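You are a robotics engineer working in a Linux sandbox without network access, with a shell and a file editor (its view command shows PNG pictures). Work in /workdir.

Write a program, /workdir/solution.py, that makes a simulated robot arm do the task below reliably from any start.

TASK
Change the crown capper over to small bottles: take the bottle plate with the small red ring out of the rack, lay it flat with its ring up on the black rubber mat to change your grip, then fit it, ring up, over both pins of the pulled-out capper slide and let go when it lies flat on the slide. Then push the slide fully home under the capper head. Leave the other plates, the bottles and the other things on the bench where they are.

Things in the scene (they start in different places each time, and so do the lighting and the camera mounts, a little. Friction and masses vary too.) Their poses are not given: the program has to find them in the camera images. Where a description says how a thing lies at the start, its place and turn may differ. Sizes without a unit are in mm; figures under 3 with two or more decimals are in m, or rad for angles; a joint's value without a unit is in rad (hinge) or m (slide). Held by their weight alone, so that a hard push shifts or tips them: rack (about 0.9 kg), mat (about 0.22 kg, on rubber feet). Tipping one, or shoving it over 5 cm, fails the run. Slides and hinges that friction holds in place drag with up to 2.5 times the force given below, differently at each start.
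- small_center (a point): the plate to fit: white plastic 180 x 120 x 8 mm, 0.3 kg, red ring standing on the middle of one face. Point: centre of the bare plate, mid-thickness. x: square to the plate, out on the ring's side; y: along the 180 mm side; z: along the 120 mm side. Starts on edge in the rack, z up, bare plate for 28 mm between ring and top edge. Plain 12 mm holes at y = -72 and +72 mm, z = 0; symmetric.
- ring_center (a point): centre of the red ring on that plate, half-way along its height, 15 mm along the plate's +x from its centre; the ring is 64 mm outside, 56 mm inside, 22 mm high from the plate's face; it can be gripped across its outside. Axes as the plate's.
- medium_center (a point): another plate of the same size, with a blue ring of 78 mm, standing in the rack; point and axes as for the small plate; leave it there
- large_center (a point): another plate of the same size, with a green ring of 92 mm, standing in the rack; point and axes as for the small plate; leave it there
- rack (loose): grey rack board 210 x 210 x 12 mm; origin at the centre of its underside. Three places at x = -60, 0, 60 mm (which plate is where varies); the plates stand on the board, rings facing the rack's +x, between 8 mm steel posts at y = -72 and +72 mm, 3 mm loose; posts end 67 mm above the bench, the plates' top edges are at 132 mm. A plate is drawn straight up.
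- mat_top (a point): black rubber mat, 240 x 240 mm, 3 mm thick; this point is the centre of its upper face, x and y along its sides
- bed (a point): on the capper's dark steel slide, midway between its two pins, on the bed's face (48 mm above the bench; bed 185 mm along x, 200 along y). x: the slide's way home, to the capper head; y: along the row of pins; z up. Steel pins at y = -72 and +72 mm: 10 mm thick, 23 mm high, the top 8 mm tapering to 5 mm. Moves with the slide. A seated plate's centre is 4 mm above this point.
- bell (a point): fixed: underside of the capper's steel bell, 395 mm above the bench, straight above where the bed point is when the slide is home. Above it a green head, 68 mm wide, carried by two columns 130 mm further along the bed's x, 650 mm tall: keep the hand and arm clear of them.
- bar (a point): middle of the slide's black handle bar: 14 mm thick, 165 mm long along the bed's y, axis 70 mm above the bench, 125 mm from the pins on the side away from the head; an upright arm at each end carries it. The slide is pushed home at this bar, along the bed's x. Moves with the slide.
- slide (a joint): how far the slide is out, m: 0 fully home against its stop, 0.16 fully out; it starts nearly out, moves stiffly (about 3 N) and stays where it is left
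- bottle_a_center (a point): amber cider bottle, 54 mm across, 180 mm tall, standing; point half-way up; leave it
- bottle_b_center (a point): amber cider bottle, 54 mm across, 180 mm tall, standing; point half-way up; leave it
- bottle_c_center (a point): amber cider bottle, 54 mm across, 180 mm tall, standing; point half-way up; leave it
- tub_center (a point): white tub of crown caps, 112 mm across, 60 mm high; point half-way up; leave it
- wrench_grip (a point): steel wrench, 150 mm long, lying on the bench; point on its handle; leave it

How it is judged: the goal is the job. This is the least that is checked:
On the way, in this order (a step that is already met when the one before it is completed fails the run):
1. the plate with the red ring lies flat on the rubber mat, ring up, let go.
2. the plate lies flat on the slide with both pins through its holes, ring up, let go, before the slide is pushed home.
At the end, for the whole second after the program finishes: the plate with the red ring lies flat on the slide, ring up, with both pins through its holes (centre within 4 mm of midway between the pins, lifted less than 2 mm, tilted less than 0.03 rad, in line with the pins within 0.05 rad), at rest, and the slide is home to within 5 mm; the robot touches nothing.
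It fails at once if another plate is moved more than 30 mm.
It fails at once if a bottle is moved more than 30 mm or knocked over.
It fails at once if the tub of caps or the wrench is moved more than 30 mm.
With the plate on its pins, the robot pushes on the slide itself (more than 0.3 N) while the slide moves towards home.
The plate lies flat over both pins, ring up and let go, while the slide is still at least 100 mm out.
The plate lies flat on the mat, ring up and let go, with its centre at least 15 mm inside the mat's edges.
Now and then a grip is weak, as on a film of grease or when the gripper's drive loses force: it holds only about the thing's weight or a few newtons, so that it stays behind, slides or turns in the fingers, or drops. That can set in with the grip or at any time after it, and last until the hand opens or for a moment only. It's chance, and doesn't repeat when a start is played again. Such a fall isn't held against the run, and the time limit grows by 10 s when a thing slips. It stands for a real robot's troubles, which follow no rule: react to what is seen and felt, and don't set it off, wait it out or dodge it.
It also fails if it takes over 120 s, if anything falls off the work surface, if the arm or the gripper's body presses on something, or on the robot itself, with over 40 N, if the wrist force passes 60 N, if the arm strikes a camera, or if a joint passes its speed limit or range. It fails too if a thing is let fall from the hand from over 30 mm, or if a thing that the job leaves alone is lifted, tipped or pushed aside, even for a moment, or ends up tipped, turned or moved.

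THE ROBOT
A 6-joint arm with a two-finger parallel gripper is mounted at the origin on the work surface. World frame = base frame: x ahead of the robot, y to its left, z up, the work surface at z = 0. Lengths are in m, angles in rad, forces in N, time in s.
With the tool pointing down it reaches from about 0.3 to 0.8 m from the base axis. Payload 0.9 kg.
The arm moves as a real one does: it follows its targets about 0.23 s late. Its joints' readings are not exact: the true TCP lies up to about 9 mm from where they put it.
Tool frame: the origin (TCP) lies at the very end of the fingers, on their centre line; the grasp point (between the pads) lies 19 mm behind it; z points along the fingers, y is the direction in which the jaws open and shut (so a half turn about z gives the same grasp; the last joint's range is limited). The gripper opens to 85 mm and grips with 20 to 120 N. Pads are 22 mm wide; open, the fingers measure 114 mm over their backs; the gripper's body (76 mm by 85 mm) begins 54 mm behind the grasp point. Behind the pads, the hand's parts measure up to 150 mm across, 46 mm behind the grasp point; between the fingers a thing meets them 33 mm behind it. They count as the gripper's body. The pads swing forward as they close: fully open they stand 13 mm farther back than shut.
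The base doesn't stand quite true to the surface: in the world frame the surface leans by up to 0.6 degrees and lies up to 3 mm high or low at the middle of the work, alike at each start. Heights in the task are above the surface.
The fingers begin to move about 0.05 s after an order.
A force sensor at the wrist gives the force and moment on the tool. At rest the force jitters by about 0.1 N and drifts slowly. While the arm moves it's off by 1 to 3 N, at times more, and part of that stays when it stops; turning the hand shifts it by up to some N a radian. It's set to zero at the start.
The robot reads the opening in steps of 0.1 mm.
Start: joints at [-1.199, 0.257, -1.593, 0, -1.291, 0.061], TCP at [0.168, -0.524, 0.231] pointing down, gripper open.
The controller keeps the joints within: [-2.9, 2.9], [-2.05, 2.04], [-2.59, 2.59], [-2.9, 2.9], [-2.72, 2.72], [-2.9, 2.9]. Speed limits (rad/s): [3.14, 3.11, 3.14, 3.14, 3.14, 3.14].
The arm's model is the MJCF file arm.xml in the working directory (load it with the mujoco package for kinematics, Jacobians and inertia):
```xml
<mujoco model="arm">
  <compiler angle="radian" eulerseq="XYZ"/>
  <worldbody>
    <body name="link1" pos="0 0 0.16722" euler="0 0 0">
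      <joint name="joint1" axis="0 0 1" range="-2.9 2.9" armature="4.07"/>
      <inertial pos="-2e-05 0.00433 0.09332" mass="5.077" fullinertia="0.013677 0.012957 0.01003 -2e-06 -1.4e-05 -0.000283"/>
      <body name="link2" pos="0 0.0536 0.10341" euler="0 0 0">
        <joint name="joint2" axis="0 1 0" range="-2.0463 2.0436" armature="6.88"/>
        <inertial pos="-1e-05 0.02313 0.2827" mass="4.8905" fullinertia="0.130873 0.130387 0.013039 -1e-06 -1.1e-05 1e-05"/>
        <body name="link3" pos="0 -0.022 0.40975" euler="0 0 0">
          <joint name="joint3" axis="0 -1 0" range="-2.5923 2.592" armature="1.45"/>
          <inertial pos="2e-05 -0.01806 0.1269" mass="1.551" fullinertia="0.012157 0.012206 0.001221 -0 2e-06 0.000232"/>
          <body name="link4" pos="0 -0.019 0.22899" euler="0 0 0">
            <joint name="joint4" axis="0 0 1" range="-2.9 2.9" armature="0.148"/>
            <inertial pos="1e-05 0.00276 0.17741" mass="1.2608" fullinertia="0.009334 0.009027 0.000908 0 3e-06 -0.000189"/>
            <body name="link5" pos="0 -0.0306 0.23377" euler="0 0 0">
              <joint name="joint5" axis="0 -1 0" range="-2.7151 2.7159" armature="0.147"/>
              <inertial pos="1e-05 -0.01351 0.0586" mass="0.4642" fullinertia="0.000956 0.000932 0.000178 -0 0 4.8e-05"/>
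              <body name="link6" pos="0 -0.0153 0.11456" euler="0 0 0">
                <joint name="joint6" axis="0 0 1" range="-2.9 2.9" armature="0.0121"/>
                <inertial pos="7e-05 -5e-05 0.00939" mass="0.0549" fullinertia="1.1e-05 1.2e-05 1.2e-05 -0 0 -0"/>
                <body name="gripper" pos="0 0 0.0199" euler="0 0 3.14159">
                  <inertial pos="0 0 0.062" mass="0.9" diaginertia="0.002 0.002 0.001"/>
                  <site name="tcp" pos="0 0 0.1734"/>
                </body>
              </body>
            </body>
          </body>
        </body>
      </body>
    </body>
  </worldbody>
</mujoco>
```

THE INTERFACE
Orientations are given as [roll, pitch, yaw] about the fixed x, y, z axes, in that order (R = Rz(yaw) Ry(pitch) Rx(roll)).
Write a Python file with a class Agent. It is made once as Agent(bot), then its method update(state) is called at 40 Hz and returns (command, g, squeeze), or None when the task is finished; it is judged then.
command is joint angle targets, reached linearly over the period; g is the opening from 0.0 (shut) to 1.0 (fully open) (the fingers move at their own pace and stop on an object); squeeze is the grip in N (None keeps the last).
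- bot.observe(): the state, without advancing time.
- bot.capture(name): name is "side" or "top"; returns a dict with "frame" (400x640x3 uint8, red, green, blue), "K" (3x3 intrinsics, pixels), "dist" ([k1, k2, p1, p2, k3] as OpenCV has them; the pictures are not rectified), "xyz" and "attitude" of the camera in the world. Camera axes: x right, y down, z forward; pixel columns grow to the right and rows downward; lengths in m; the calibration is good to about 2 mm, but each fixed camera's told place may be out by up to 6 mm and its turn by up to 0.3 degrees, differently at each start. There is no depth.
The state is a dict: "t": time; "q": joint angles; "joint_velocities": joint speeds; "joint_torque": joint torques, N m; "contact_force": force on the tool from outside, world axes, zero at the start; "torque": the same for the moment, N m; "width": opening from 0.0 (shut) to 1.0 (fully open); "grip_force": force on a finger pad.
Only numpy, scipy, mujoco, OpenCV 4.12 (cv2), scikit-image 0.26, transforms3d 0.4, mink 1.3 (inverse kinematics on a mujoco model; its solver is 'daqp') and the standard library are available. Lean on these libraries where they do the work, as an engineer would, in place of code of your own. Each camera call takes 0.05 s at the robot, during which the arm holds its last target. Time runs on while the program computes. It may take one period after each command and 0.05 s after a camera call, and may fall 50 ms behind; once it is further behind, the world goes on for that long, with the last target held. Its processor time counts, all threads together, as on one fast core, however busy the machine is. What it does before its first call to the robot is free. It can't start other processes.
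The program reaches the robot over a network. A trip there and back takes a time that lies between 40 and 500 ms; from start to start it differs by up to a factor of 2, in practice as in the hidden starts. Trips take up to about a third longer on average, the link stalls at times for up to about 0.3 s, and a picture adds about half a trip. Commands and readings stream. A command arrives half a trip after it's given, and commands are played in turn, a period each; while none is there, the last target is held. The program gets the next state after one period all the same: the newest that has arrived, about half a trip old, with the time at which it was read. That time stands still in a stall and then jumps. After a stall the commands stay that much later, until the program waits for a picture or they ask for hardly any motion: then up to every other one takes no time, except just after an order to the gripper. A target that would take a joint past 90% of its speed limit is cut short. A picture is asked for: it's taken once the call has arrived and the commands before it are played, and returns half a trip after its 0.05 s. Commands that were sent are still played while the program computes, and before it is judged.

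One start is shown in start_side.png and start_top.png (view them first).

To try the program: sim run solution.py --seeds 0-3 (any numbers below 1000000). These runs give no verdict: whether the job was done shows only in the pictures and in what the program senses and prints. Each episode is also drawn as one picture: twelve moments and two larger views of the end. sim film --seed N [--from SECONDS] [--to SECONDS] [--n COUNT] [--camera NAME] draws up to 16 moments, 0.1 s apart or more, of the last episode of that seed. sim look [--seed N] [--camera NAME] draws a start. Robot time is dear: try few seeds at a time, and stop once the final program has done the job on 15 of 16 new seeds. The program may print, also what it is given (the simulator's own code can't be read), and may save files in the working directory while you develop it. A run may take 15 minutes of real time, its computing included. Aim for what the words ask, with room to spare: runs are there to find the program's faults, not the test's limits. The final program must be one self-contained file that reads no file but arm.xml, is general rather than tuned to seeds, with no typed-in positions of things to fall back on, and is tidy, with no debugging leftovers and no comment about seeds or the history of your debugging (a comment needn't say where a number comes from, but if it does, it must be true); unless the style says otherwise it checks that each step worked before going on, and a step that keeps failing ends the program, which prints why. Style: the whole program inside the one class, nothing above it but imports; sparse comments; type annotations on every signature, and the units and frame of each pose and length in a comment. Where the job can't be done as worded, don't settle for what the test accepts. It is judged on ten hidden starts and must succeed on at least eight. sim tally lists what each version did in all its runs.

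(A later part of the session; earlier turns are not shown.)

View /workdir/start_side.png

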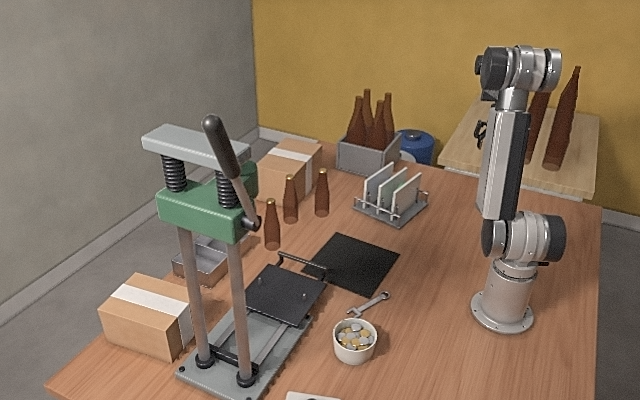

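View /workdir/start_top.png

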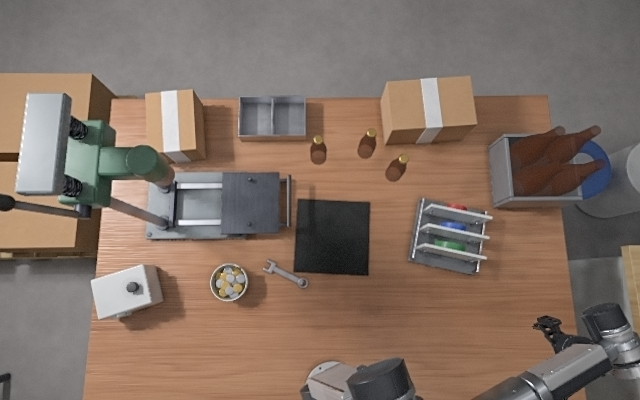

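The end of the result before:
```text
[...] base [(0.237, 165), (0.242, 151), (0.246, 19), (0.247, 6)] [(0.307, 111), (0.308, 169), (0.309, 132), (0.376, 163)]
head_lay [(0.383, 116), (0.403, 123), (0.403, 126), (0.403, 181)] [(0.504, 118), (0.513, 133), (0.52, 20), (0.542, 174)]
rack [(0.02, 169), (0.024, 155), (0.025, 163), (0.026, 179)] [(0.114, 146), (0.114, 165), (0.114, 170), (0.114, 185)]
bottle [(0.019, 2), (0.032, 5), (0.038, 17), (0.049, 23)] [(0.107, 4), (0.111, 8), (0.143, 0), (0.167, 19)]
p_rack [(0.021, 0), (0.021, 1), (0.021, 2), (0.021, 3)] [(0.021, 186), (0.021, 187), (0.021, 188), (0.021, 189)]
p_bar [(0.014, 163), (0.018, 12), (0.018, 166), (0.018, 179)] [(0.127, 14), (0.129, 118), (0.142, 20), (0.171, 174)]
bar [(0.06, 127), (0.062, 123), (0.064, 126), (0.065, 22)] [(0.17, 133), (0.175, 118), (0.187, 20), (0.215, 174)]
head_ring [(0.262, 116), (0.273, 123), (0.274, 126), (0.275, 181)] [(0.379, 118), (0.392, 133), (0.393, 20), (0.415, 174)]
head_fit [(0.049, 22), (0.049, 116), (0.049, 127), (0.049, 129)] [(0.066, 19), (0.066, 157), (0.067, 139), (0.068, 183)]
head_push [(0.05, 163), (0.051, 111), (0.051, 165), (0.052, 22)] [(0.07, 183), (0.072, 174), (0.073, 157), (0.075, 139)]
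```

```bash
cd /workdir && awk 'length>110' solution.py; wc -l solution.py; sim run solution.py --seeds 163
```

```bash
cd /workdir && cat solution.py
```

```text
868 solution.py
seed 163: ran (58.01 s, 0.74 s of it while the program computed)
  peaks (forces smoothed over 0.04 s; joint_speed as a share of its limit): {'wrist_N': 20.53, 'joint_speed': 0.55}
  printed:
    The grip on the plate's edge is weak: gripping again
    Done at 56.4 s: plate fitted, slide home
seed 163 drawn, picture: /workdir/pics/film_160_163.png
1 run
```

```text
import itertools
from typing import Any, Generator, Optional, Sequence

import cv2
import mink
import mujoco
import numpy as np
from scipy.optimize import approx_fprime
from scipy.spatial.transform import Rotation


class Agent:
    """Moves the red-ringed plate from the rack, by way of the mat, onto the capper's slide.

    Units are m, rad, N and s. A pose is a 4x4 matrix. Poses, points and forces are in the
    bench frame (the world frame, levelled onto the work surface) unless noted otherwise.
    A `grasp` is the plate's pose in the tool frame. In `frame @ self.pose(xyz)`, xyz is in
    that frame. A Task is a generator that yields once for each command.
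    """

    Task = Generator[None, None, Any]
    DT = 0.025

    # Robot calibration: true minus read joint angles (rad); bench frame in the world (m, rad).
    JOINT_OFFSETS = np.array([-0.0091, 0.0011, -0.0067, 0.0041, 0.0012, -0.004])
    BENCH_XYZ = (0.0, 0.0, 0.0011)
    BENCH_ROTVEC = (-0.0074, 0.0035, 0.0)

    # Things as boxes, in their own frames: half sizes (m), the boxes' centres (m), and RGB
    # weights that rank the thing above its surroundings.
    PLATE = dict(half=np.array([0.004, 0.09, 0.06]), mids=[(0, 0, 0)], tint=(-0.2, 0.4, 0.8))
    RACK = dict(PLATE, mids=[(-0.06, 0, 0), (0, 0, 0), (0.06, 0, 0)])
    MAT = dict(half=np.array([0.12, 0.12, 0.0015]), mids=[(0, 0, -0.0015)], tint=(-1.5, 0, 0.5))
    BED = dict(half=np.array([0.0925, 0.1, 0.005]), mids=[(0, 0, -0.005)], tint=(-1.7, 0, 0.7))

    # The part of the bench that is searched, about the arm's reach: middle's x and size (m).
    FIELD_X, FIELD_SIZE = 0.55, (0.7, 1.4)
    # Heights above the bench (m).
    MAT_Z, BED_Z, BAR_Z, RACK_TOP_Z, CARRY_Z = 0.003, 0.048, 0.07, 0.132, 0.105
    # Bed frame (m): pins' y, pins' height, bar's distance behind the pins, slide's stroke.
    PIN_Y, PIN_HEIGHT, BAR_X, STROKE = 0.072, 0.023, 0.125, 0.16
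    # Hand (m): full opening, fingertip thickness, fingers' reach over the plate's edge.
    OPEN, FINGER, BITE = 0.085, 0.008, 0.023
    # What is gripped (m): the plate's thickness, the ring's outside.
    EDGE, RING = 0.008, 0.064
    # Grips (N). The fingers advance as they squeeze, so a supported ring is taken gently.
    GENTLE, FIRM = 20.0, 70.0
    # Tilts (rad): plate as it meets the mat, hand as it slips out, hand away from the head.
    LAY_TILT, EXIT_TILT, RING_LEAN, PUSH_LEAN = 0.40, 0.61, 0.21, 0.35
    # Rotation of a plate lying ring up, in a level frame with x along the plate's -z.
    FLAT = np.array([[0, 0, -1, 0], [0, 1, 0, 0], [1, 0, 0, 0], [0, 0, 0, 1.0]])

    def __init__(self, bot: Any) -> None:
        self.bot = bot
        self.arm = mink.Configuration(mujoco.MjModel.from_xml_path("arm.xml"))
        self.reach = mink.FrameTask("tcp", "site", position_cost=1.0, orientation_cost=0.3)
        self.bench = self.pose(self.BENCH_XYZ, self.BENCH_ROTVEC)  # in the world frame
        self.from_world = np.linalg.inv(self.bench)
        self.cameras: dict[str, np.ndarray] = {}  # refined camera poses
        self.forces: list[np.ndarray] = []
        self.opening, self.squeeze = self.OPEN, self.GENTLE
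        self.peak_grip, self.grip_sagged = 0.0, False  # since the fingers were last worked
        self.job = self.change_over()

    def update(self, state: dict) -> Optional[tuple[np.ndarray, float, float]]:
        self.state = state
        self.forces = self.forces[-7:] + [self.from_world[:3, :3] @ state["contact_force"]]
        self.peak_grip = max(self.peak_grip, state["grip_force"])
        self.grip_sagged |= state["grip_force"] < self.peak_grip - 0.45 * self.FIRM
        try:
            next(self.job)
        except StopIteration:
            return None
        except RuntimeError as reason:
            print(f"Stopped at {state['t']:.1f} s: {reason}")
            return None
        return self.q, self.opening / self.OPEN, self.squeeze

    # ---- The job

    def change_over(self) -> Task:
        self.q = np.array(self.state["q"])
        self.target = self.fk(self.q)  # commanded TCP pose (m, bench frame)
        plate = self.survey((yield from self.look("top", "side")))
        self.spot = self.choose_spot()
        was_on_mat = False
        for _ in range(6):
            was_on_mat = was_on_mat or self.is_on_mat(plate)
            if was_on_mat and self.is_seated(plate):
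                yield from self.push_home()
                return
            if plate[2, 0] > 0.75:  # ring up
                grasp = yield from self.lift_by_ring(plate)
                if grasp is not None:
                    plate = yield from (self.fit_on_pins if was_on_mat else self.set_on_mat)(grasp)
            elif abs(plate[2, 2]) > 0.9:  # on edge
                grasp = yield from self.draw_from_rack(plate)
                plate = yield from self.lay_on_mat(grasp)
            else:
                raise RuntimeError("the plate lies so that it cannot be gripped")
            plate = yield from self.find_released_plate(plate)
        raise RuntimeError("the plate keeps failing to reach its place")

    def draw_from_rack(self, plate: np.ndarray) -> Task:
        """Lifts the standing plate by its top edge; returns its pose in the tool frame."""
        if plate[2, 2] < 0:
            plate = plate @ self.pose(rotvec=(np.pi, 0, 0))
        grasp = self.edge_grasp(self.BITE)
        grip = plate @ np.linalg.inv(grasp)  # TCP pose (m, bench frame)
        self.opening = 0.03
        yield from self.travel(self.raised(grip, 0.03))
        for attempt in range(4):
            yield from self.settle(0.002)
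            free = self.force()
            if (yield from self.probe(grip, 0.025, 6.0, free)):
                print("A finger is blocked on its way over the plate's edge: moving over")
                away = 0.004 * np.sign((self.force() - free) @ grip[:3, 1]) * grip[:3, 1]
                grip = self.shifted(grip, away)
                yield from self.glide(self.raised(self.target, 0.02))
                yield from self.glide(self.raised(grip, 0.03))
                continue
            for opening in (0.014, 0.0):
                yield from self.grip(opening, self.FIRM, 0.06)
                yield from self.yield_to_force(free, grip[:3, 1:2])
            grip = self.target
            if self.holds(self.EDGE) and self.is_firm():
                yield from self.glide(self.raised(grip, 0.025), 0.08)
                views = yield from self.look("side")
                seen = self.locate_held(views, self.target @ grasp,
                                        (0.003, 0.001, 0.002, 0.005, 0.005, 0.005),
                                        (0.003, 0.001, 0.012, 0.01, 0.005, 0.005))
                slid = seen is not None and attempt < 2 and (self.target @ grasp - seen)[2, 3] > 0.009
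                if self.holds(self.EDGE):
                    if self.is_firm() and not slid:
                        yield from self.glide(self.raised(self.target, 0.115), 0.2)
                        return grasp
                    yield from self.probe(grip, 0.008, 5.0, self.force(), held=self.EDGE)
            print("The grip on the plate's edge is weak: gripping again")
            yield from self.grip(0.03, self.GENTLE)
        raise RuntimeError("the plate cannot be drawn from the rack")

    def lay_on_mat(self, grasp: np.ndarray) -> Task:
        """Rests the far edge on the mat, then lowers the near edge on the lower finger.

        Returns the pose in which the plate should now lie.
        """
        spot = self.spot
        lying = self.lying_on(spot)
        hinge = spot @ self.pose((0.06, 0, 0), (0, self.LAY_TILT, 0))  # the plate's far edge
        tilted = self.lying_on(hinge @ self.pose((-0.06, 0, 0)))
        hover = self.raised(tilted @ np.linalg.inv(grasp), 0.025)
        yield from self.glide(self.raised(hover, 0.12), via=self.raised(hover, 0.22))
        if self.holds(self.EDGE):
            yield from self.glide(hover, 0.2)
        views = yield from self.look("top", "side")
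        if not self.holds(self.EDGE):
            print("The plate has dropped from the fingers")
            return lying
        seen = self.locate(views, self.target @ grasp, (0.002, 0.008, 0.012, 0.15, 0.01, 0.01))
        free = self.force()
        if seen is not None:
            # Between the pads the plate can only slide in its plane and turn about the jaws' axis.
            seen = np.linalg.inv(self.target) @ seen
            turn = Rotation.from_matrix(seen[:3, :3] @ grasp[:3, :3].T).as_rotvec()[1]
            grasp = self.pose(rotvec=(0, turn, 0)) @ grasp
            grasp[:3, 3] = seen[:3, 3] * (1, 0, 1)
            yield from self.glide(self.raised(tilted @ np.linalg.inv(grasp), 0.005), 0.06)
        yield from self.probe(self.raised(tilted @ np.linalg.inv(grasp), -0.006), 0.005, 2.5, free)

        gap, depth = 0.022, 0.012  # m: opening; how far up the lower pad the plate's edge rests
        side = (np.linalg.inv(spot) @ self.target)[1, 3]
        lower_tip = spot @ self.pose(
            (depth * np.cos(self.EXIT_TILT) - 0.059, side, 0.003 + self.FINGER * np.cos(self.EXIT_TILT)),
            (0, self.EXIT_TILT, 0))
        low = (lower_tip @ self.pose((0.06 + self.tip_setback(gap), 0, gap / 2))
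               @ self.FLAT @ np.linalg.inv(self.edge_grasp(0.0)))
        yield from self.grip(gap, self.GENTLE, 0.05)
        yield from self.glide(low, 0.035, 0.3)
        yield from self.glide(self.shifted(low, -0.035 * spot[:3, 0]), 0.04)
        yield from self.pause(0.15)
        yield from self.glide(self.shifted(self.target, (0, 0, 0.09) - 0.02 * spot[:3, 0]))
        return lying

    def lift_by_ring(self, plate: np.ndarray) -> Task:
        """Returns the plate's pose in the tool frame, or None if the grip failed."""
        if plate[:3, 2] @ self.bed[:3, 0] > 0:
            plate = plate @ self.pose(rotvec=(np.pi, 0, 0))
        grip = (self.leaning(plate @ self.FLAT.T @ self.pose((0, 0, 0.0095)), self.RING_LEAN)
                @ self.pose((0, 0, self.tip_setback(self.RING))))
        self.opening = self.OPEN
        yield from self.travel(self.shifted(grip, 0.02 * plate[:3, 0]))
        yield from self.settle(0.002)
        if not (yield from self.probe(grip, 0.025, 6.0, self.force())):
            yield from self.grip(0.04, self.GENTLE, 0.08)
            grasp = np.linalg.inv(grip) @ plate
            if self.holds(self.RING):
                yield from self.glide(self.raised(grip, 0.008))
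                yield from self.pause(0.25)
                self.squeeze = self.FIRM
                yield from self.glide(self.raised(grip, max(self.CARRY_Z - plate[2, 3], 0.05)), 0.12)
                yield from self.settle(0.015)
                if self.holds(self.RING) and self.is_firm():
                    return grasp
                yield from self.set_down(grip)
        print("The grip on the ring failed")
        yield from self.let_go()
        return None

    def set_on_mat(self, grasp: np.ndarray) -> Task:
        """Returns the pose in which the plate should now lie."""
        plate = self.lying_on(self.spot)
        rest = plate @ np.linalg.inv(grasp)
        yield from self.glide(self.raised(rest, self.target[2, 3] - rest[2, 3]), 0.25)
        yield from self.set_down(rest)
        yield from self.let_go()
        return plate

    def set_down(self, rest: np.ndarray) -> Task:
        """Lowers the plate, if still held by its ring, until it touches down near TCP pose `rest`."""
        if self.holds(self.RING):
            yield from self.glide(self.raised(rest, 0.021), 0.15)  # it may hang lower after a slip
            yield from self.settle(0.001)
        if self.holds(self.RING):
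            yield from self.probe(self.raised(rest, -0.002), 0.005, 2.5, self.force(), held=self.RING)

    def fit_on_pins(self, grasp: np.ndarray) -> Task:
        """Returns the pose in which the plate should now lie."""
        hover = self.CARRY_Z - self.seat()[2, 3]  # m, the plate's underside above the bed
        # Where to aim on successive tries (m, bed frame).
        for aim in ((0, 0), (0, 0), (0.003, 0), (-0.003, 0), (0, 0.003), (0, -0.003)):
            goal = self.shifted(self.seat(), self.bed[:3, :3] @ (*aim, hover))
            grasp = yield from self.line_up(goal, grasp)
            if grasp is None:
                print("The plate has dropped from the fingers")
                break
            free = self.force()
            yield from self.glide(goal @ np.linalg.inv(grasp), 0.03)
            if (yield from self.lower_over_pins(hover, free)):
                break
            print("The plate did not come to rest on the bed: lining it up again")
        else:
            raise RuntimeError("the plate does not go over the pins")
        yield from self.let_go()
        return self.seat()

    def line_up(self, goal: np.ndarray, grasp: np.ndarray) -> Task:
        """Brings the held plate to `goal` by sight; returns its pose in the tool frame, if held."""
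        for _ in range(3):
            if not self.holds(self.RING):
                return None
            yield from self.glide(goal @ np.linalg.inv(grasp), 0.25)
            views = yield from self.look("top", "side")
            seen = self.locate_held(views, goal, (0.0015, 0.005, 0.005, 0.04, 0.008, 0.008),
                                    (0.01, 0.006, 0.006, 0.06, 0.15, 0.03))
            if seen is None:
                break
            grasp = np.linalg.inv(self.target) @ seen
            offset, turn = self.difference(goal, seen)
            if offset < 0.005 and turn < 0.04:
                break
        return grasp if self.holds(self.RING) else None

    def lower_over_pins(self, hover: float, free: np.ndarray) -> Task:
        """Lowers the plate by about `hover` (m); returns whether it came to rest on the bed."""
        seat_z = self.target[2, 3] - hover
        sideways = np.eye(3)[:, :2]
        # Height above the seat to reach (m) and speed (m/s): slow where a contact is due.
        stages = [(self.PIN_HEIGHT + 0.004, 0.016), (self.PIN_HEIGHT - 0.009, 0.005),
                  (0.005, 0.008), (-0.006, 0.003)]
        snags = 0
        while stages and snags < 3:
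            height, speed = stages[0]
            goal = self.raised(self.target, seat_z + height - self.target[2, 3])
            stopped = yield from self.probe(goal, speed, 5.0, free, wait=speed < 0.006, held=self.RING)
            if not self.holds(self.RING):
                return False
            if stopped and self.target[2, 3] - seat_z < 0.005:
                return True
            if stopped:
                snags += 1
            else:
                stages.pop(0)
            yield from self.yield_to_force(free, sideways)
        return not stages

    def push_home(self) -> Task:
        home = self.bed[:3, 0]
        run_up = 0.016  # m, from the fingers' side to the bar's
        behind_bar = (-self.BAR_X - run_up - 0.016, 0, self.BAR_Z - self.BED_Z - 0.014)  # bed frame
        start = self.leaning(self.bed @ self.pose(behind_bar), self.PUSH_LEAN)
< truncated lines 291-617 >
...          best, found = score[at], self.pose(xyz[at], (0, 0, yaw))
        return found

    def find_red(self, view: dict, z: float) -> tuple[np.ndarray, float]:
        """The middle of the reddest patch, as a point (m) at height `z` (m), and its redness."""
        rgb, xyz = self.rectify(view, self.pose((self.FIELD_X, 0, z)), self.FIELD_SIZE, 0.003)
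        red = cv2.GaussianBlur(np.maximum(self.redness(rgb), 0), (0, 0), 2)
        peak = xyz[np.unravel_index(red.argmax(), red.shape)]
        patch = (red >= 0.5 * red.max()) & (np.linalg.norm(xyz - peak, axis=2) < 0.075)
        return xyz[patch].mean(0), red.max()

    def find_rack(self, view: dict) -> tuple[np.ndarray, int]:
        """Rough pose of the rack's middle plate, and which of the three has the red ring."""
        ring, redness = self.find_red(view, self.RACK_TOP_Z - 0.037)
        if redness < 0.16:
            raise RuntimeError("no red ring is to be seen")
        best, found = -np.inf, None
        step, pitch = 0.002, 30  # m a pixel; pixels from plate to plate
        behind_ring = np.s_[55:95, 80:100]
        for yaw in np.arange(-0.7, 0.7, 0.03):
            top_edges = self.pose((*ring[:2], self.RACK_TOP_Z), (0, 0, yaw))
            rgb, xyz = self.rectify(view, top_edges, (0.4, 0.3), step)
            white = cv2.blur(rgb @ np.float32(self.PLATE["tint"]), (3, 90))
            edge = white - np.roll(white, -4, 1)
            loose = cv2.dilate(edge, np.ones((1, 3)))
            for red in range(3):
                score = (edge + sum(np.roll(loose, pitch * (red - k), 1) for k in range(3)))[behind_ring]
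                at = np.unravel_index(score.argmax(), score.shape)
                if score[at] > best:
                    plate = self.pose(xyz[behind_ring][at] - (0, 0, 0.06), (0, 0, yaw))
                    best, found = score[at], (plate @ self.pose((0.06 * (1 - red), 0, 0)), red)
        return found

    def find_plate(self, views: list[dict]) -> Optional[np.ndarray]:
        """The red-ringed plate's pose, standing at its place in the rack or lying ring up."""
        rings, guesses = [self.find_red(view, 0.0)[0] for view in views], []
        for view, ring in zip(views, rings):
            ray = ring - view["pose"][:3, 3]
            for z, yaw in itertools.product(np.arange(0.0, 0.14, 0.01), np.arange(0, np.pi, 0.13)):
                middle = ring + ray / ray[2] * (z + 0.02)
                guesses.append(self.lying_on(self.pose((*middle[:2], z), (0, 0, yaw))))
        plate = self.locate(views, np.array(guesses), (0.006, 0.008, 0.008, 0.08, 0.15, 0.15), 0.6)
        if plate is None and np.linalg.norm((rings[0] - self.slot[:3, 3])[:2]) < 0.08:
            plate = self.locate(views, self.slot, (0.006, 0.004, 0.002, 0.01, 0.05, 0.03), 0.6)
        return plate

    def locate_held(self, views: list[dict], guess: np.ndarray, sigma: Sequence[float],
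                    slip_sigma: Sequence[float]) -> Optional[np.ndarray]:
        """Like locate, but believes in a slip in the fingers only if that fits clearly better."""
        steady, slipped = self.locate(views, guess, sigma), self.locate(views, guess, slip_sigma)
        if steady is None or slipped is None:
            return slipped if steady is None else steady
        gain = self.support(views, self.PLATE, slipped) - self.support(views, self.PLATE, steady)
        return slipped if gain > 0.12 else steady

    def locate(self, views: list[dict], guesses: np.ndarray, sigma: Sequence[float],
               least_support: float = 0.5) -> Optional[np.ndarray]:
        """The plate's pose near the guesses; `sigma` is their spread (m, rad; plate frame)."""
        random = np.random.default_rng(0)
        poses = guesses.reshape(-1, 4, 4)
        for spread in (1.0, 1.0, 0.5, 0.25):
            elite = poses[np.argsort(-self.likeness(views, poses))[:30]]
            noise = spread * random.normal(size=(500, 6)) * sigma
            steps = np.tile(np.eye(4), (len(noise), 1, 1))
            steps[:, :3, :3], steps[:, :3, 3] = Rotation.from_rotvec(noise[:, 3:]).as_matrix(), noise[:, :3]
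            poses = np.concatenate([elite, elite[np.arange(len(steps)) % len(elite)] @ steps])
        best = poses[self.likeness(views, poses).argmax()]
        prior = guesses if guesses.ndim == 2 else best
        step = np.linalg.inv(prior) @ best
        start = np.r_[step[:3, 3], Rotation.from_matrix(step[:3, :3]).as_rotvec()]
        (plate,), _ = self.fit(views, [self.PLATE], [prior], [sigma], (3, 2.5, 1.5, 1.2), start=start)
        return plate if self.support(views, self.PLATE, plate) > least_support else None

    def likeness(self, views: list[dict], poses: np.ndarray) -> np.ndarray:
        """How much each pose looks like a white plate with a red ring."""
        s = np.linspace(-0.85, 0.85, 6)
        square = np.array([p for k in (-1, 1) for t in s for p in ((0, t, k), (0, k, t))])
        rim, out = square * self.PLATE["half"], np.trunc(square)
        a = np.arange(24) * np.pi / 12
        ring = np.c_[0 * a + 0.02, 0.03 * np.cos(a), 0.03 * np.sin(a)]
        points = np.stack([rim - 0.006 * out, rim + 0.009 * out, ring])  # m, plate frame
        xyz = np.einsum("nij,klj->knli", poses[:, :3, :3], points) + poses[:, None, :3, 3]
        total = np.zeros(len(poses))
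        for view in views:
            inside, outside, on_ring = (self.sample(view, uv) for uv in self.project(view, xyz))
            total += np.tanh((inside - outside) @ self.PLATE["tint"] / 60).mean(1)
            total += np.clip(self.redness(on_ring) / 0.3, 0, 1).mean(1)
        return total

    def fit(self, views: list[dict], shapes: list[dict], priors: list[np.ndarray],
            sigmas: list[Sequence[float]], reaches: Sequence[float], camera_sigma: Sequence[float] = (),
            start: Optional[np.ndarray] = None) -> tuple[list[np.ndarray], list[dict]]:
        """Fits the boxes' outlines to edges within each reach (pixels) in turn.

        Sigmas and the offsets to `start` from are in m and rad, in each thing's own frame; the
        cameras move too if they have a sigma.
        """
        scale = np.concatenate([*sigmas, *len(views) * [camera_sigma]])

        def unpack(x: np.ndarray) -> tuple[list[np.ndarray], list[dict]]:
            steps = [self.pose(d[:3], d[3:]) for d in (x * scale).reshape(-1, 6)]
            moved = [dict(v, pose=v["pose"] @ d) for v, d in zip(views, steps[len(shapes):])]
            return [pose @ d for pose, d in zip(priors, steps)], moved or views

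        def errors(x: np.ndarray) -> np.ndarray:
            poses, moved = unpack(x)
            return np.concatenate([
                np.sum((self.project(view, self.apply(pose, points)) - at) * normal, axis=1)
                for view, found in zip(moved, edges) for pose, (points, at, normal, _) in zip(poses, found)])

        x = np.zeros(len(scale)) if start is None else start.ravel() / scale
        for reach in reaches:
            poses, moved = unpack(x)
            edges = [[self.edges(view, *thing, reach) for thing in zip(shapes, poses)] for view in moved]
            weights = np.concatenate([edge[3] for found in edges for edge in found]) / 0.4
            error, slope = errors(x), approx_fprime(x, errors, 1e-4)
            step = np.zeros_like(x)
            for spread in reach * np.array([1.0, 0.5, 0.3, 0.25, 0.25]):
                trust = weights**2 / (1 + ((error + slope @ step) / spread)**2)
                step = -np.linalg.solve(slope.T * trust @ slope + np.eye(len(x)), slope.T * trust @ error + x)
            x = x + step
        return unpack(x)

    def support(self, views: list[dict], shape: dict, pose: np.ndarray) -> float:
        """The share of the box's visible outline that lies on an edge in the pictures."""
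        hits = []
        for view in views:
            points, at, _, weight = self.edges(view, shape, pose, 1.2)
            miss = np.linalg.norm(self.project(view, self.apply(pose, points)) - at, axis=1)
            hits += list((miss < 0.7) & (weight > 0))
        return sum(hits) / max(len(hits), 25)

    def outline(self, view: dict, shape: dict, pose: np.ndarray) -> np.ndarray:
        """Points (m) on the silhouette that the arm leaves in view, in the thing's frame.

        With them come the directions along the edge and into the box.
        """
        eye, half, axes = view["pose"][:3, 3], shape["half"], np.eye(3)
        rows = []
        for mid, (i, j, k) in itertools.product(shape["mids"], ((0, 1, 2), (1, 2, 0), (2, 0, 1))):
            local = self.apply(np.linalg.inv(pose), eye) - mid
            for a, b in itertools.product((-1, 1), repeat=2):
                if half[i] > 0.02 and (a * local[j] > half[j]) != (b * local[k] > half[k]):
                    out = a * half[j] * axes[j] + b * half[k] * axes[k]
                    rows += [(mid + out + s * axes[i], axes[i], -out)
                             for s in np.linspace(0.008 - half[i], half[i] - 0.008, int(half[i] / 0.006))]
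        rows = np.array(rows)
        rays, centres = self.apply(pose, rows[:, 0]) - eye, view["arm"][:, :3] - eye
        share = np.clip(rays @ centres.T / np.sum(rays**2, axis=1, keepdims=True), 0, 1)
        gaps = np.linalg.norm(share[..., None] * rays[:, None] - centres, axis=2) - view["arm"][:, 3]
        clear = gaps.min(1) >= min(gaps.min(1).max(), 0.0)
        return rows[clear].swapaxes(0, 1)

    def edges(self, view: dict, shape: dict, pose: np.ndarray, reach: float) -> tuple[np.ndarray, ...]:
        """Outline points (m, box frame), the edge near each (pixels), its normal and its weight."""
        points, along, inward = self.outline(view, shape, pose)
        uv = self.project(view, self.apply(pose, points))
        tangent = self.project(view, self.apply(pose, points + 0.004 * along)) - uv
        normal = tangent[:, ::-1] * (1, -1) / np.linalg.norm(tangent, axis=1, keepdims=True)
        outward = uv - self.project(view, self.apply(pose, points + inward))
        normal *= np.sign(np.sum(normal * outward, axis=1, keepdims=True))
        s = np.arange(-reach - 0.75, reach + 0.8, 0.25)
        grid = uv[:, None] + s[:, None] * normal[:, None]
        profile = np.mean([self.sample(view, grid + k * tangent[:, None]) for k in (-1, 0, 1)], axis=0)
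        change = profile[:, :-4] - profile[:, 4:]
        contrast = np.linalg.norm(change, axis=2)
        if shape is not self.BED:
            contrast *= np.sign(change @ shape["tint"])
        before, here, after, s = contrast[:, :-2], contrast[:, 1:-1], contrast[:, 2:], s[3:-3]
        peaks = here * (here >= before) * (here > after) * (here > 10)
        best = np.arange(len(uv)), np.argmax(peaks * np.exp(-0.5 * (s / reach)**2), axis=1)
        bend = np.minimum(before - 2 * here + after, -1e-6)
        shift = s[best[1]] + np.clip(0.125 * (before - after) / bend, -0.25, 0.25)[best]
        shift -= 0.18 * np.sign(change[:, 1:-1].sum(2))[best]  # the brighter side looks larger
        weight = np.minimum(peaks[best] / 50, 1)
        if shape is self.PLATE:
            # White blooms further, while a dim narrow side face draws the outline inwards.
            across = self.project(view, self.apply(pose, points * (-1, 1, 1))) - uv
            on_side = points[:, 0] * (pose[:3, 0] @ (view["pose"] - pose)[:3, 3]) < 0
            side = on_side * np.minimum(abs(np.sum(across * normal, axis=1)), 2.5)
            shift, weight = shift - 0.2 + 0.4 * side, weight / (1 + 0.5 * side)
        if shape is self.BED:
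            # Its lower edges are easily confused with its upper ones and with its shadow.
            weight[points[:, 2] < -0.005] *= 0.4 if reach < 2 else 0.0
        found = points, uv + shift[:, None] * normal, normal, weight
        if shape is self.BED:
            found = tuple(map(np.concatenate, zip(found, self.pin_glints(view, pose, reach))))
        return found

    def pin_glints(self, view: dict, bed: np.ndarray, reach: float) -> tuple[np.ndarray, ...]:
        """The bright tips of the pins, each given as two crossed edges."""
        rows = []
        for y in (-self.PIN_Y, self.PIN_Y):
            tip = np.array([0, y, self.PIN_HEIGHT - 0.002])
            du, dv = np.meshgrid(*2 * [np.arange(-reach - 1, reach + 1.1, 0.2)])
            grid = np.dstack([du, dv]) + self.project(view, self.apply(bed, tip))
            grey = cv2.GaussianBlur(self.sample(view, grid).mean(2), (0, 0), 3)
            at = np.unravel_index(grey.argmax(), grey.shape)
            is_spot = np.hypot(du[at], dv[at]) < reach + 0.5
            weight = 2.0 * is_spot * min((grey[at] - np.median(grey)) / 30, 1)
            rows += [(tip, grid[at], normal, weight) for normal in np.eye(2)]
        return tuple(map(np.array, zip(*rows)))

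    def rectify(self, view: dict, plane: np.ndarray, size: tuple[float, float],
                step: float) -> tuple[np.ndarray, np.ndarray]:
        """The view of a `size` (m) patch of a frame's xy plane, and each pixel's point."""
        x, y = np.meshgrid(*((np.arange(round(side / step)) * step - side / 2) for side in size))
        xyz = self.apply(plane, np.dstack([x, y, 0 * x]))
        return cv2.remap(view["rgb"], np.float32(self.project(view, xyz)), None, cv2.INTER_LINEAR), xyz

    @staticmethod
    def sample(view: dict, pixels: np.ndarray) -> np.ndarray:
        return cv2.remap(view["rgb"], np.float32(pixels), None, cv2.INTER_CUBIC)

    @staticmethod
    def project(view: dict, points: np.ndarray) -> np.ndarray:
        """Pixels of points (m, bench frame)."""
        uvw = (points - view["pose"][:3, 3]) @ (view["pose"][:3, :3] @ view["K"].T)
        return uvw[..., :2] / uvw[..., 2:]

    @staticmethod
    def busyness(rgb: np.ndarray) -> np.ndarray:
        """Edge strength from 0 to 1."""
        return np.tanh(np.sqrt(sum(cv2.Sobel(rgb, -1, *d)**2 for d in ((1, 0), (0, 1))).sum(2)) / 160)

    @staticmethod
    def redness(rgb: np.ndarray) -> np.ndarray:
        r, g, b = np.moveaxis(rgb, -1, 0)
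        return (r - g - 2 * abs(g - b)) / (abs(r) + 30)

    # ---- Poses

    @staticmethod
    def pose(xyz: Sequence[float] = (0, 0, 0), rotvec: Sequence[float] = (0, 0, 0)) -> np.ndarray:
        pose = np.eye(4)
        pose[:3, :3], pose[:3, 3] = cv2.Rodrigues(np.array(rotvec, float))[0], xyz
        return pose

    @staticmethod
    def apply(pose: np.ndarray, points: np.ndarray) -> np.ndarray:
        return points @ pose[:3, :3].T + pose[:3, 3]

    @staticmethod
    def difference(a: np.ndarray, b: np.ndarray) -> tuple[float, float]:
        """Distance (m) and angle (rad) between two poses."""
        return np.linalg.norm((a - b)[:3, 3]), Rotation.from_matrix(a[:3, :3].T @ b[:3, :3]).magnitude()

    def shifted(self, pose: np.ndarray, xyz: Sequence[float]) -> np.ndarray:
        return self.pose(xyz) @ pose

    def raised(self, pose: np.ndarray, dz: float) -> np.ndarray:
        return self.shifted(pose, (0, 0, dz))
```

View /workdir/pics/film_160_163.png

```bash
cd /workdir && sed -n 286,620p solution.py
```

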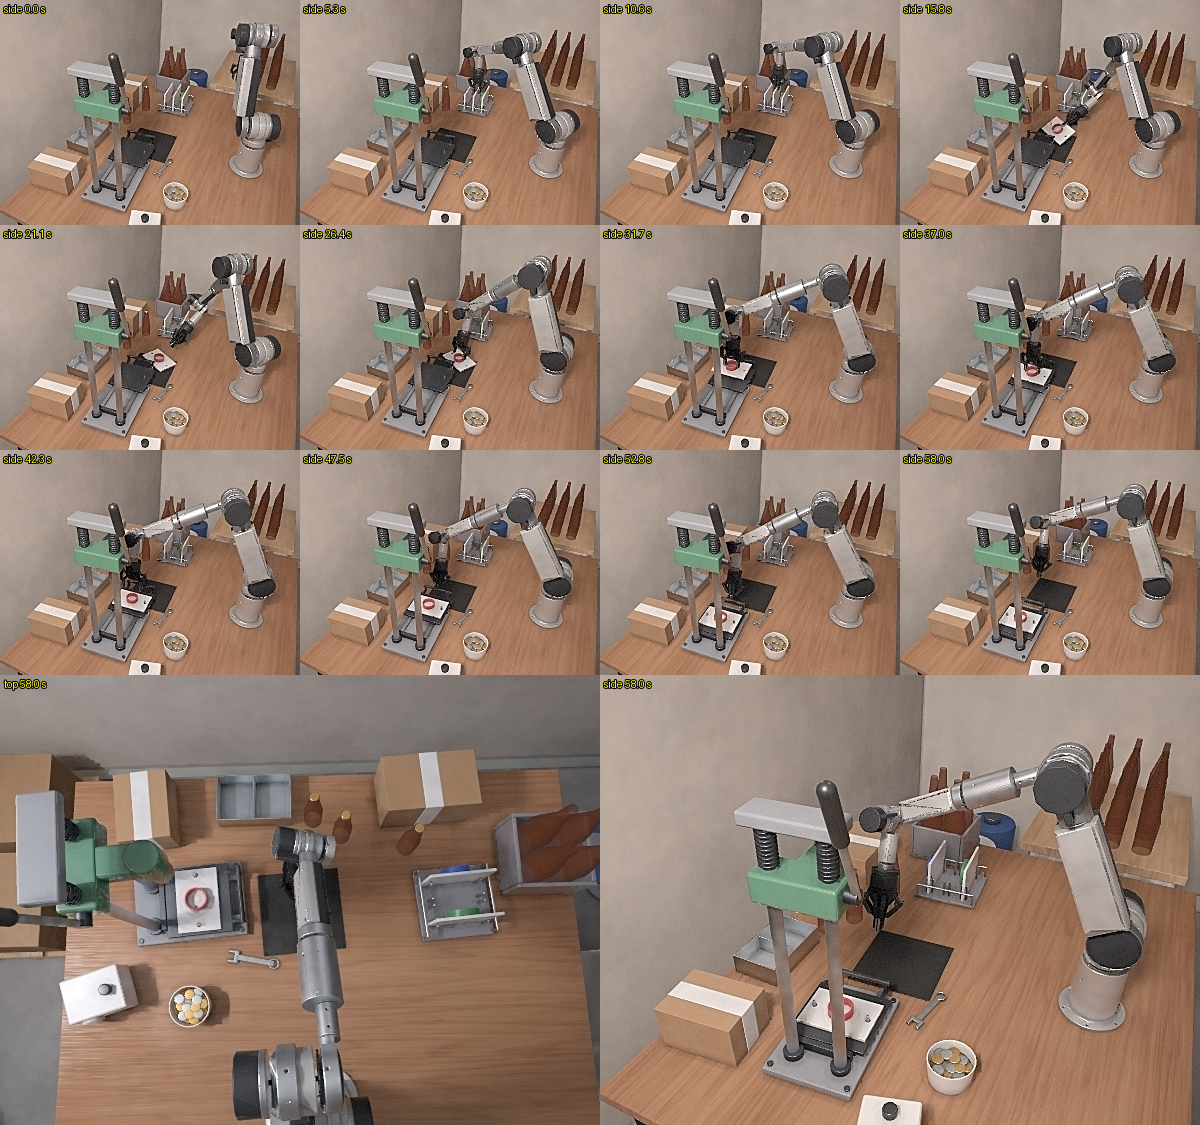

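```text
    def push_home(self) -> Task:
        home = self.bed[:3, 0]
        run_up = 0.016  # m, from the fingers' side to the bar's
        behind_bar = (-self.BAR_X - run_up - 0.016, 0, self.BAR_Z - self.BED_Z - 0.014)  # bed frame
        start = self.leaning(self.bed @ self.pose(behind_bar), self.PUSH_LEAN)
        self.opening = 0.0
        yield from self.travel(self.raised(start, 0.04))
        yield from self.glide(start, 0.08)
        yield from self.settle(0.002)
        free = self.force()
        nearly = self.shifted(start, (run_up + self.STROKE - 0.025) * home)
        stopped = yield from self.probe(nearly, 0.04, 18.0, free)
        drag = free if stopped else self.force()
        for _ in range(3):
            yield from self.probe(self.shifted(nearly, 0.04 * home), 0.007, 8.0, drag)
            if (drag - self.force()) @ home > 5.0:
                break
        else:
            raise RuntimeError("the slide met no firm stop")
        pushed = (self.target - start)[:3, 3] @ home - run_up
        yield from self.glide(self.shifted(self.target, -0.03 * home), 0.08)
        yield from self.glide(self.shifted(self.target, (0, 0, 0.08) - 0.08 * home))
        views = yield from self.look("top", "side")
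        plate = self.locate(views, self.shifted(self.seat(), pushed * home),
                            (0.001, 0.003, 0.008, 0.02, 0.005, 0.005))
        if plate is None or (plate - self.bed)[:3, 3] @ home < self.STROKE - 0.03:
            raise RuntimeError("the plate is not seen under the capper head")
        print(f"Done at {self.state['t']:.1f} s: plate fitted, slide home")

    def find_released_plate(self, expected: np.ndarray) -> Task:
        """Returns the plate's pose; if it isn't lying as expected, the hand clears the view."""
        views = yield from self.look("top", "side")
        plate = self.locate(views, expected, (0.0002, 0.012, 0.012, 0.1, 0.001, 0.001), 0.7)
        if plate is not None and (self.is_on_mat(plate) or self.is_seated(plate)):
            return plate
        bearing = np.arctan2(self.rack[1, 3], self.rack[0, 3]) - 0.25
        down = Rotation.from_euler("xz", (np.pi, -np.pi / 2)).as_rotvec()
        yield from self.travel(self.pose(rotvec=(0, 0, bearing)) @ self.pose((0.38, 0, 0.22), down))
        plate = self.find_plate((yield from self.look("top", "side")))
        if plate is None:
            raise RuntimeError("the plate is not to be seen lying ring up or standing in the rack")
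        return plate

    def let_go(self) -> Task:
        yield from self.grip(self.OPEN, self.GENTLE)
        yield from self.glide(self.raised(self.target, 0.07))

    # ---- Geometry of the job

    def edge_grasp(self, bite: float) -> np.ndarray:
        """The plate in the tool frame, with the fingers `bite` (m) over its top edge."""
        return np.array([[0, -1, 0, 0], [-1, 0, 0, 0], [0, 0, -1, 0.06 - bite], [0, 0, 0, 1.0]])

    def tip_setback(self, opening: float) -> float:
        """How far behind the TCP the fingertips stand (m) at an opening (m)."""
        link, past_upright = 0.0575, 0.0057  # m: finger link; its end's overswing when shut
        return np.sqrt(link**2 - past_upright**2) - np.sqrt(link**2 - (opening / 2 - past_upright)**2)

    def choose_spot(self) -> np.ndarray:
        """Level frame (m, bench frame) on the mat for the plate; the hand reaches in along its x."""
        def gap(points: np.ndarray, frame: np.ndarray, half: Sequence[float]) -> np.ndarray:
            local = self.apply(np.linalg.inv(frame), points)[..., :2]
            beyond = abs(local) - half
            return (np.linalg.norm(np.maximum(beyond, 0), axis=-1) + np.minimum(beyond.max(-1), 0)).min(-1)

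        grid = np.arange(-0.095, 0.096, 0.005)
        offsets = np.array([(x, y, 0) for x in grid for y in grid])  # m, mat frame
        places = self.apply(self.mat, offsets)
        bar = self.apply(self.bed, np.linspace((-self.BAR_X, -0.085, 0), (-self.BAR_X, 0.085, 0), 35))
        across = self.bed[:3, 1]
        best, spot = -np.inf, None
        for slant in np.arange(0.5, 1.2, 0.05):  # rad, between the hand and the way out from the base
            turn = self.pose(rotvec=(0, 0, slant + np.arctan2(self.mat[1, 3], self.mat[0, 3])))
            hand = places[:, None] - np.outer(np.linspace(0.1, 0.32, 6), turn[:3, 0])
            spread = abs(across @ turn[:3, :2]) @ (0.06, 0.09) + abs((places - self.mat[:3, 3]) @ across)
            margins = [  # m
                0.105 - abs(offsets).max(1),  # the plate's centre within the mat
                0.14 - spread,  # little overhang sideways, where loose things lie
                gap(bar - places[:, None], turn, (0.06, 0.09)) - 0.007,
                gap(hand, self.rack, (0.085, 0.1)) - 0.05,
                np.linalg.norm(hand[:, -1, :2], axis=1) - 0.29]  # the wrist not too near the base
            score = np.minimum(np.min(margins, axis=0), 0.02)
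            score -= 0.03 * np.linalg.norm(offsets, axis=1) + 0.002 * slant
            if score.max() > best:
                best, spot = score.max(), self.shifted(turn, places[score.argmax()])
        return spot

    def lying_on(self, frame: np.ndarray) -> np.ndarray:
        """The plate's pose when it lies ring up on a frame's xy plane, long side along y."""
        return frame @ self.pose((0, 0, self.PLATE["half"][0])) @ self.FLAT

    def seat(self) -> np.ndarray:
        """The plate's pose when it lies on the pins."""
        return self.lying_on(self.bed)

    def leaning(self, frame: np.ndarray, lean: float) -> np.ndarray:
        """TCP pose at a frame's origin: pointing down, jaws along its y, leaning back from its x."""
        half_turn = np.pi * (self.bed[:3, 1] @ self.bed[:3, 3] < 0)  # keeps the last joint mid-range
        return frame @ self.pose(rotvec=Rotation.from_euler("zxy", (half_turn, np.pi, -lean)).as_rotvec())

    def is_on_mat(self, plate: np.ndarray) -> bool:
        x, y, z = self.apply(np.linalg.inv(self.mat), plate[:3, 3])
        return max(abs(x), abs(y)) < 0.1 and z < 0.008 and plate[2, 0] > np.cos(0.04)

    def is_seated(self, plate: np.ndarray) -> bool:
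        local = np.linalg.inv(self.bed) @ plate
        return (np.linalg.norm(local[:2, 3]) < 0.007 and local[2, 3] < 0.008
                and local[2, 0] > np.cos(0.04) and abs(local[0, 1]) < 0.05)

    def holds(self, thickness: float) -> bool:
        """Whether the fingers have stopped on something about this thick (m)."""
        return max(0.5 * thickness, thickness - 0.008) < self.width() < thickness + 0.006

    def is_firm(self) -> bool:
        return self.peak_grip > 0.6 * self.FIRM and not self.grip_sagged

    # ---- Motion

    def fk(self, q: np.ndarray) -> np.ndarray:
        """The TCP pose (m, bench frame) at joint readings `q` (rad)."""
        self.arm.update(q + self.JOINT_OFFSETS)
        return self.from_world @ self.arm.get_transform_frame_to_world("tcp", "site").as_matrix()

    def ik(self, goal: np.ndarray, q: np.ndarray) -> np.ndarray:
        """Joint targets (rad), near `q`, for a TCP pose (m, bench frame)."""
        self.arm.update(q + self.JOINT_OFFSETS)
        self.reach.set_target(mink.SE3.from_matrix(self.bench @ goal))
        for _ in range(2):
            velocity = mink.solve_ik(self.arm, [self.reach], 1.0, "daqp", damping=1e-6)
            self.arm.integrate_inplace(velocity, 1.0)
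        return self.arm.q - self.JOINT_OFFSETS

    def command(self, goal: np.ndarray) -> Task:
        """Sends the TCP to a nearby pose, no faster than 2 rad/s at any joint."""
        q = self.ik(goal, self.q)
        if self.difference(self.fk(q), goal)[0] > 0.005:
            raise RuntimeError("a pose is out of the arm's reach")
        self.target = goal
        steps = int(np.abs(q - self.q).max() / (2.0 * self.DT)) + 1
        for self.q in np.linspace(self.q, q, steps + 1)[1:]:
            yield

    def glide(self, goal: np.ndarray, speed: float = 0.3, spin: float = 1.0,
              via: Optional[np.ndarray] = None) -> Task:
        """Moves smoothly at a mean `speed` (m/s) and `spin` (rad/s), bending towards `via`."""
        start = self.target
        a, c = start[:3, 3], goal[:3, 3]
        b = (a + c) / 2 if via is None else via[:3, 3]
        turn = Rotation.from_matrix(goal[:3, :3] @ start[:3, :3].T).as_rotvec()
        length = np.linalg.norm(b - a) + np.linalg.norm(c - b)
        seconds = max(length / speed, np.linalg.norm(turn) / spin, 2.0 * np.sqrt(length), 0.15)
        for t in np.linspace(0, 1, round(seconds / self.DT) + 1)[1:]:
            u = t * t * (3 - 2 * t)
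            pose = self.pose(rotvec=u * turn) @ start
            pose[:3, 3] = (1 - u)**2 * a + 2 * u * (1 - u) * b + u * u * c
            yield from self.command(pose)

    def travel(self, goal: np.ndarray) -> Task:
        """Moves the empty hand to `goal` from above, over the rack if that is on the way."""
        way = np.linspace(self.target[:2, 3], goal[:2, 3], 10)
        past_rack = np.linalg.norm(way - self.rack[:2, 3], axis=1).min() < 0.2
        z = max(self.RACK_TOP_Z + 0.07 if past_rack else 0.0, self.target[2, 3], goal[2, 3] + 0.03)
        if self.target[2, 3] < z - 0.04:
            yield from self.glide(self.raised(self.target, z - self.target[2, 3]))
        above = self.raised(goal, z - goal[2, 3])
        if past_rack and goal[2, 3] < self.RACK_TOP_Z:
            yield from self.glide(above)
            yield from self.glide(goal)
        else:
            yield from self.glide(goal, via=above)

    def probe(self, goal: np.ndarray, speed: float, limit: float, free: np.ndarray,
              wait: bool = True, held: float = 0.0) -> Task:
        """Moves straight at `speed` (m/s) until the opposing force is `limit` (N) above `free`.

        Returns whether it was; the hand then stays where it met the obstacle. The move also
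        ends if a thing of thickness `held` (m) leaves the fingers.
        """
        way = goal[:3, 3] - self.target[:3, 3]
        length = max(np.linalg.norm(way), 1e-6)
        left = np.linspace(1, 0, int(length / speed / self.DT) + 2)[1:]
        for u in itertools.chain(left, itertools.repeat(0.0, 40 if wait else 0)):
            if (free - self.force(2)) @ way / length > limit:
                yield from self.command(self.fk(self.state["q"]))
                yield from self.pause(0.7)
                return True
            if (u == 0 and self.lag() < 0.0005) or (held and not self.holds(held)):
                break
            yield from self.command(self.shifted(goal, -u * way))
        return False

    def yield_to_force(self, free: np.ndarray, axes: np.ndarray) -> Task:
        """Gives way along `axes` (columns) until the hand no longer presses sideways."""
        for _ in range(3):
            push = axes @ axes.T @ (self.force() - free)
            size = np.linalg.norm(push)
            if size < 3.5:
                return
            yield from self.command(self.shifted(self.target, push / size * min(size / 4e3, 0.002)))
            yield from self.pause(0.85)

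    def grip(self, opening: float, squeeze: float, speed: float = 0.15) -> Task:
        """Works the fingers at `speed` (m/s) until they reach `opening` (m) or press on something."""
        self.squeeze, start = squeeze, self.width()
        steps = int(abs(opening - start) / speed / self.DT) + 2
        for self.opening in np.linspace(start, opening, steps)[1:]:
            yield
        for _ in range(60):
            pressing = opening < start and self.state["grip_force"] > 0.5 * squeeze
            if pressing or abs(self.width() - opening) < 0.001:
                break
            yield
        self.peak_grip, self.grip_sagged = 0.0, False
        yield from self.pause(0.15)

    def settle(self, tolerance: float) -> Task:
        """Waits until the TCP is within `tolerance` (m) of its target."""
        for _ in range(60):
            if self.lag() < tolerance:
                return
            yield

    def pause(self, seconds: float) -> Task:
        for _ in range(round(seconds / self.DT)):
            yield

    def lag(self) -> float:
        """How far the TCP is behind its target (m); a turn counts at a radius of 0.1 m."""
        offset, turn = self.difference(self.fk(self.state["q"]), self.target)
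        return max(offset, 0.1 * turn)

    def force(self, samples: int = 6) -> np.ndarray:
        return np.mean(self.forces[-samples:], axis=0)

    def width(self) -> float:
        """The fingers' opening (m)."""
        return self.state["width"] * self.OPEN

    # ---- Vision

    def look(self, *names: str) -> Task:
        """Returns undistorted, evenly exposed views taken with the arm at rest."""
        yield from self.settle(0.0015)
        shots = [self.bot.capture(name) for name in names]
        views = []
        for name, shot in zip(names, shots):
            K, rgb = np.array(shot["K"], float), shot["frame"].astype(np.float32)
            maps = cv2.initUndistortRectifyMap(K, np.array(shot["dist"], float), None, K,
                                               rgb.shape[1::-1], cv2.CV_32FC1)
            rgb = cv2.remap(rgb, *maps, cv2.INTER_CUBIC)
            rgb *= 160 / np.median(rgb[len(rgb) // 2:, :, 0])
            told = self.pose(shot["xyz"], Rotation.from_euler("xyz", shot["attitude"]).as_rotvec())
            views.append(dict(name=name, K=K, rgb=rgb, arm=self.arm_spheres(),
                              pose=self.cameras.get(name, self.from_world @ told)))
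        yield
        return views

    def arm_spheres(self) -> np.ndarray:
        """Rows of x, y, z and radius (m) that cover the forearm, the wrist and the hand."""
        tool, half = self.fk(self.q), self.width() / 2
        elbow, fore, wrist = (
            self.from_world @ self.arm.get_transform_frame_to_world(link, "body").as_matrix()
            for link in ("link3", "link4", "link5"))
        # Each rod: a frame, two ends in that frame (m) and a radius (m).
        rods = [(elbow, (0, 0, 0), (0, -0.019, 0.23), 0.055), (fore, (0, 0, 0), (0, 0, 0.23), 0.04),
                (wrist, (0, 0.07, 0), (0, -0.02, 0), 0.042), (tool, (0, 0, -0.3), (0, 0, -0.1), 0.045)]
        for s in (-1, 1):
            rods += [(tool, (0, s * (half + 0.004), -0.012), (0, s * (half + 0.01), -0.05), 0.016),
                     (tool, (0, s * (half + 0.015), -0.055), (0, s * 0.05, -0.1), 0.025)]
        return np.vstack([np.c_[self.apply(frame, np.linspace(a, b, 8)), np.full(8, radius)]
                          for frame, a, b, radius in rods])

    def survey(self, views: list[dict]) -> np.ndarray:
        """Finds the mat, bed and rack, makes the cameras agree, and returns the plate's pose."""
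        top, side = views
        mat = self.find_panel(top, self.MAT, self.MAT_Z)
        bed = self.find_panel(top, self.BED, self.BED_Z, beside=mat)
        if (bed[:3, 3] - mat[:3, 3]) @ bed[:3, 0] < 0:
            bed = bed @ self.pose(rotvec=(0, 0, np.pi))
        rack, slot = self.find_rack(top)
        shapes, sigmas = [self.MAT, self.BED, self.RACK], 3 * [(0.01, 0.01, 0.0005, 0.001, 0.001, 0.05)]
        poses, _ = self.fit([top], shapes, [mat, bed, rack], sigmas, (3, 2, 1.5, 1.2))
        start = np.zeros((len(shapes) + len(views), 6))
        start[-1, 3:5] = self.find_aim_error(side, shapes, poses)
        poses, views = self.fit(views, shapes, poses, sigmas, (3, 2.5, 2, 1.5, 1.2),
                                3 * (0.003,) + 3 * (0.0025,), start)
        self.cameras = {view["name"]: view["pose"] for view in views}
        for name, shape, pose in zip(("mat", "slide", "rack"), shapes, poses):
            if min(self.support([view], shape, pose) for view in views) < 0.4:
                raise RuntimeError(f"the {name} cannot be made out in both pictures")
        self.mat, self.bed, self.rack = poses  # m, bench frame; the rack's is its middle plate's
        self.slot = self.rack @ self.pose(self.RACK["mids"][slot])
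        return self.slot

    def find_aim_error(self, view: dict, shapes: list[dict], poses: list[np.ndarray]) -> tuple[float, float]:
        """The camera's turn (rad, about its x and y) that best lays the things' outlines on edges."""
        points = np.vstack([self.apply(pose, self.outline(view, shape, pose)[0])
                            for shape, pose in zip(shapes, poses)])
        busy = dict(rgb=self.busyness(cv2.GaussianBlur(view["rgb"], (0, 0), 0.8)))

        def overlap(turn: tuple[float, float]) -> float:
            turned = dict(view, pose=view["pose"] @ self.pose(rotvec=(*turn, 0)))
            return self.sample(busy, self.project(turned, points)[None]).mean()

        return max(itertools.product(np.linspace(-0.02, 0.02, 21), repeat=2), key=overlap)

    def find_panel(self, view: dict, shape: dict, z: float,
                   beside: Optional[np.ndarray] = None) -> np.ndarray:
        """Rough pose of a dark, even rectangle at height `z` (m), other than the one at `beside`."""
        step = 0.004  # m a pixel
        rgb, xyz = self.rectify(view, self.pose((self.FIELD_X, 0, z)), self.FIELD_SIZE, step)
        busy = self.busyness(rgb)
        pale = np.minimum(rgb @ np.float32(shape["tint"]) / -160, 1.1)
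        colourful = np.minimum(np.ptp(rgb, axis=2) / (rgb.max(2) + 20), 0.4)
        taken = beside is not None and np.linalg.norm(xyz[..., :2] - beside[:2, 3], axis=2) < 0.12
        gx, gy = np.meshgrid(*2 * [np.arange(-44, 45) * step])
        best, found = -np.inf, None
        for yaw in np.arange(0, np.pi if shape is self.BED else np.pi / 2, np.pi / 60):
            x, y = abs(gx * np.cos(yaw) + gy * np.sin(yaw)), abs(gy * np.cos(yaw) - gx * np.sin(yaw))
            out = np.maximum(x - shape["half"][0], y - shape["half"][1])
            rim, body, around, pins = (np.float32(m / m.sum()) for m in (
                abs(out) < 0.004, out < -0.008, abs(out - 0.008) < 0.005,
                np.hypot(x, y - self.PIN_Y) < 0.008))
            if shape is self.BED:
                score = (cv2.filter2D(busy, -1, rim - 3 * body + 0.8 * pins)
                         - cv2.filter2D(0.5 * pale + 2 * colourful, -1, body))
            else:
                score = cv2.filter2D(busy, -1, rim - body) + cv2.filter2D(pale, -1, around - 2 * body)
            score[taken] = -np.inf
            at = np.unravel_index(score.argmax(), score.shape)
            if score[at] > best:
                best, found = score[at], self.pose(xyz[at], (0, 0, yaw))
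        return found

    def find_red(self, view: dict, z: float) -> tuple[np.ndarray, float]:
```

```bash
cd /workdir && md5sum solution.py && sim run solution.py --seeds 200-207
```

```text
5d10c4d28fbd89b33fc5790167daaf5d  solution.py
seed 200: ran (69.52 s, 0.98 s of it while the program computed)
  peaks (forces smoothed over 0.04 s; joint_speed as a share of its limit): {'wrist_N': 27.55, 'joint_speed': 0.51}
  printed:
    The grip on the ring failed
    Done at 68.0 s: plate fitted, slide home
seed 201: ran (61.53 s, 0.7 s of it while the program computed)
  peaks (forces smoothed over 0.04 s; joint_speed as a share of its limit): {'wrist_N': 26.05, 'joint_speed': 0.5}
  printed:
    Done at 59.9 s: plate fitted, slide home
seed 202: ran (60.67 s, 1.02 s of it while the program computed)
  peaks (forces smoothed over 0.04 s; joint_speed as a share of its limit): {'wrist_N': 22.52, 'joint_speed': 0.53}
  printed:
    The grip on the plate's edge is weak: gripping again
    Done at 59.2 s: plate fitted, slide home
seed 203: ran (59.32 s, 0.87 s of it while the program computed)
  peaks (forces smoothed over 0.04 s; joint_speed as a share of its limit): {'wrist_N': 28.96, 'joint_speed': 0.56}
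  printed:
    Done at 57.7 s: plate fitted, slide home
seed 204: ran (73.35 s, 0.87 s of it while the program computed)
  peaks (forces smoothed over 0.04 s; joint_speed as a share of its limit): {'wrist_N': 28.67, 'joint_speed': 0.54}
  printed:
    The grip on the plate's edge is weak: gripping again
    The grip on the plate's edge is weak: gripping again
    Done at 71.7 s: plate fitted, slide home
seed 205: ran (58.12 s, 0.89 s of it while the program computed)
  peaks (forces smoothed over 0.04 s; joint_speed as a share of its limit): {'wrist_N': 34.81, 'joint_speed': 0.51}
  printed:
    Done at 56.6 s: plate fitted, slide home
seed 206: ran (63.21 s, 0.87 s of it while the program computed)
  peaks (forces smoothed over 0.04 s; joint_speed as a share of its limit): {'wrist_N': 27.89, 'joint_speed': 0.5}
  printed:
    Done at 61.6 s: plate fitted, slide home
seed 207: ran (60.33 s, 0.88 s of it while the program computed)
  peaks (forces smoothed over 0.04 s; joint_speed as a share of its limit): {'wrist_N': 28.9, 'joint_speed': 0.51}
  printed:
    Done at 58.7 s: plate fitted, slide home
seed 200 drawn, picture: /workdir/pics/film_168_200.png
seed 201 drawn, picture: /workdir/pics/film_168_201.png
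seed 202 drawn, picture: /workdir/pics/film_168_202.png
seed 203 drawn, picture: /workdir/pics/film_168_203.png
seed 204 drawn, picture: /workdir/pics/film_168_204.png
seed 205 drawn, picture: /workdir/pics/film_168_205.png
seed 206 drawn, picture: /workdir/pics/film_168_206.png
seed 207 drawn, picture: /workdir/pics/film_168_207.png
8 run
```

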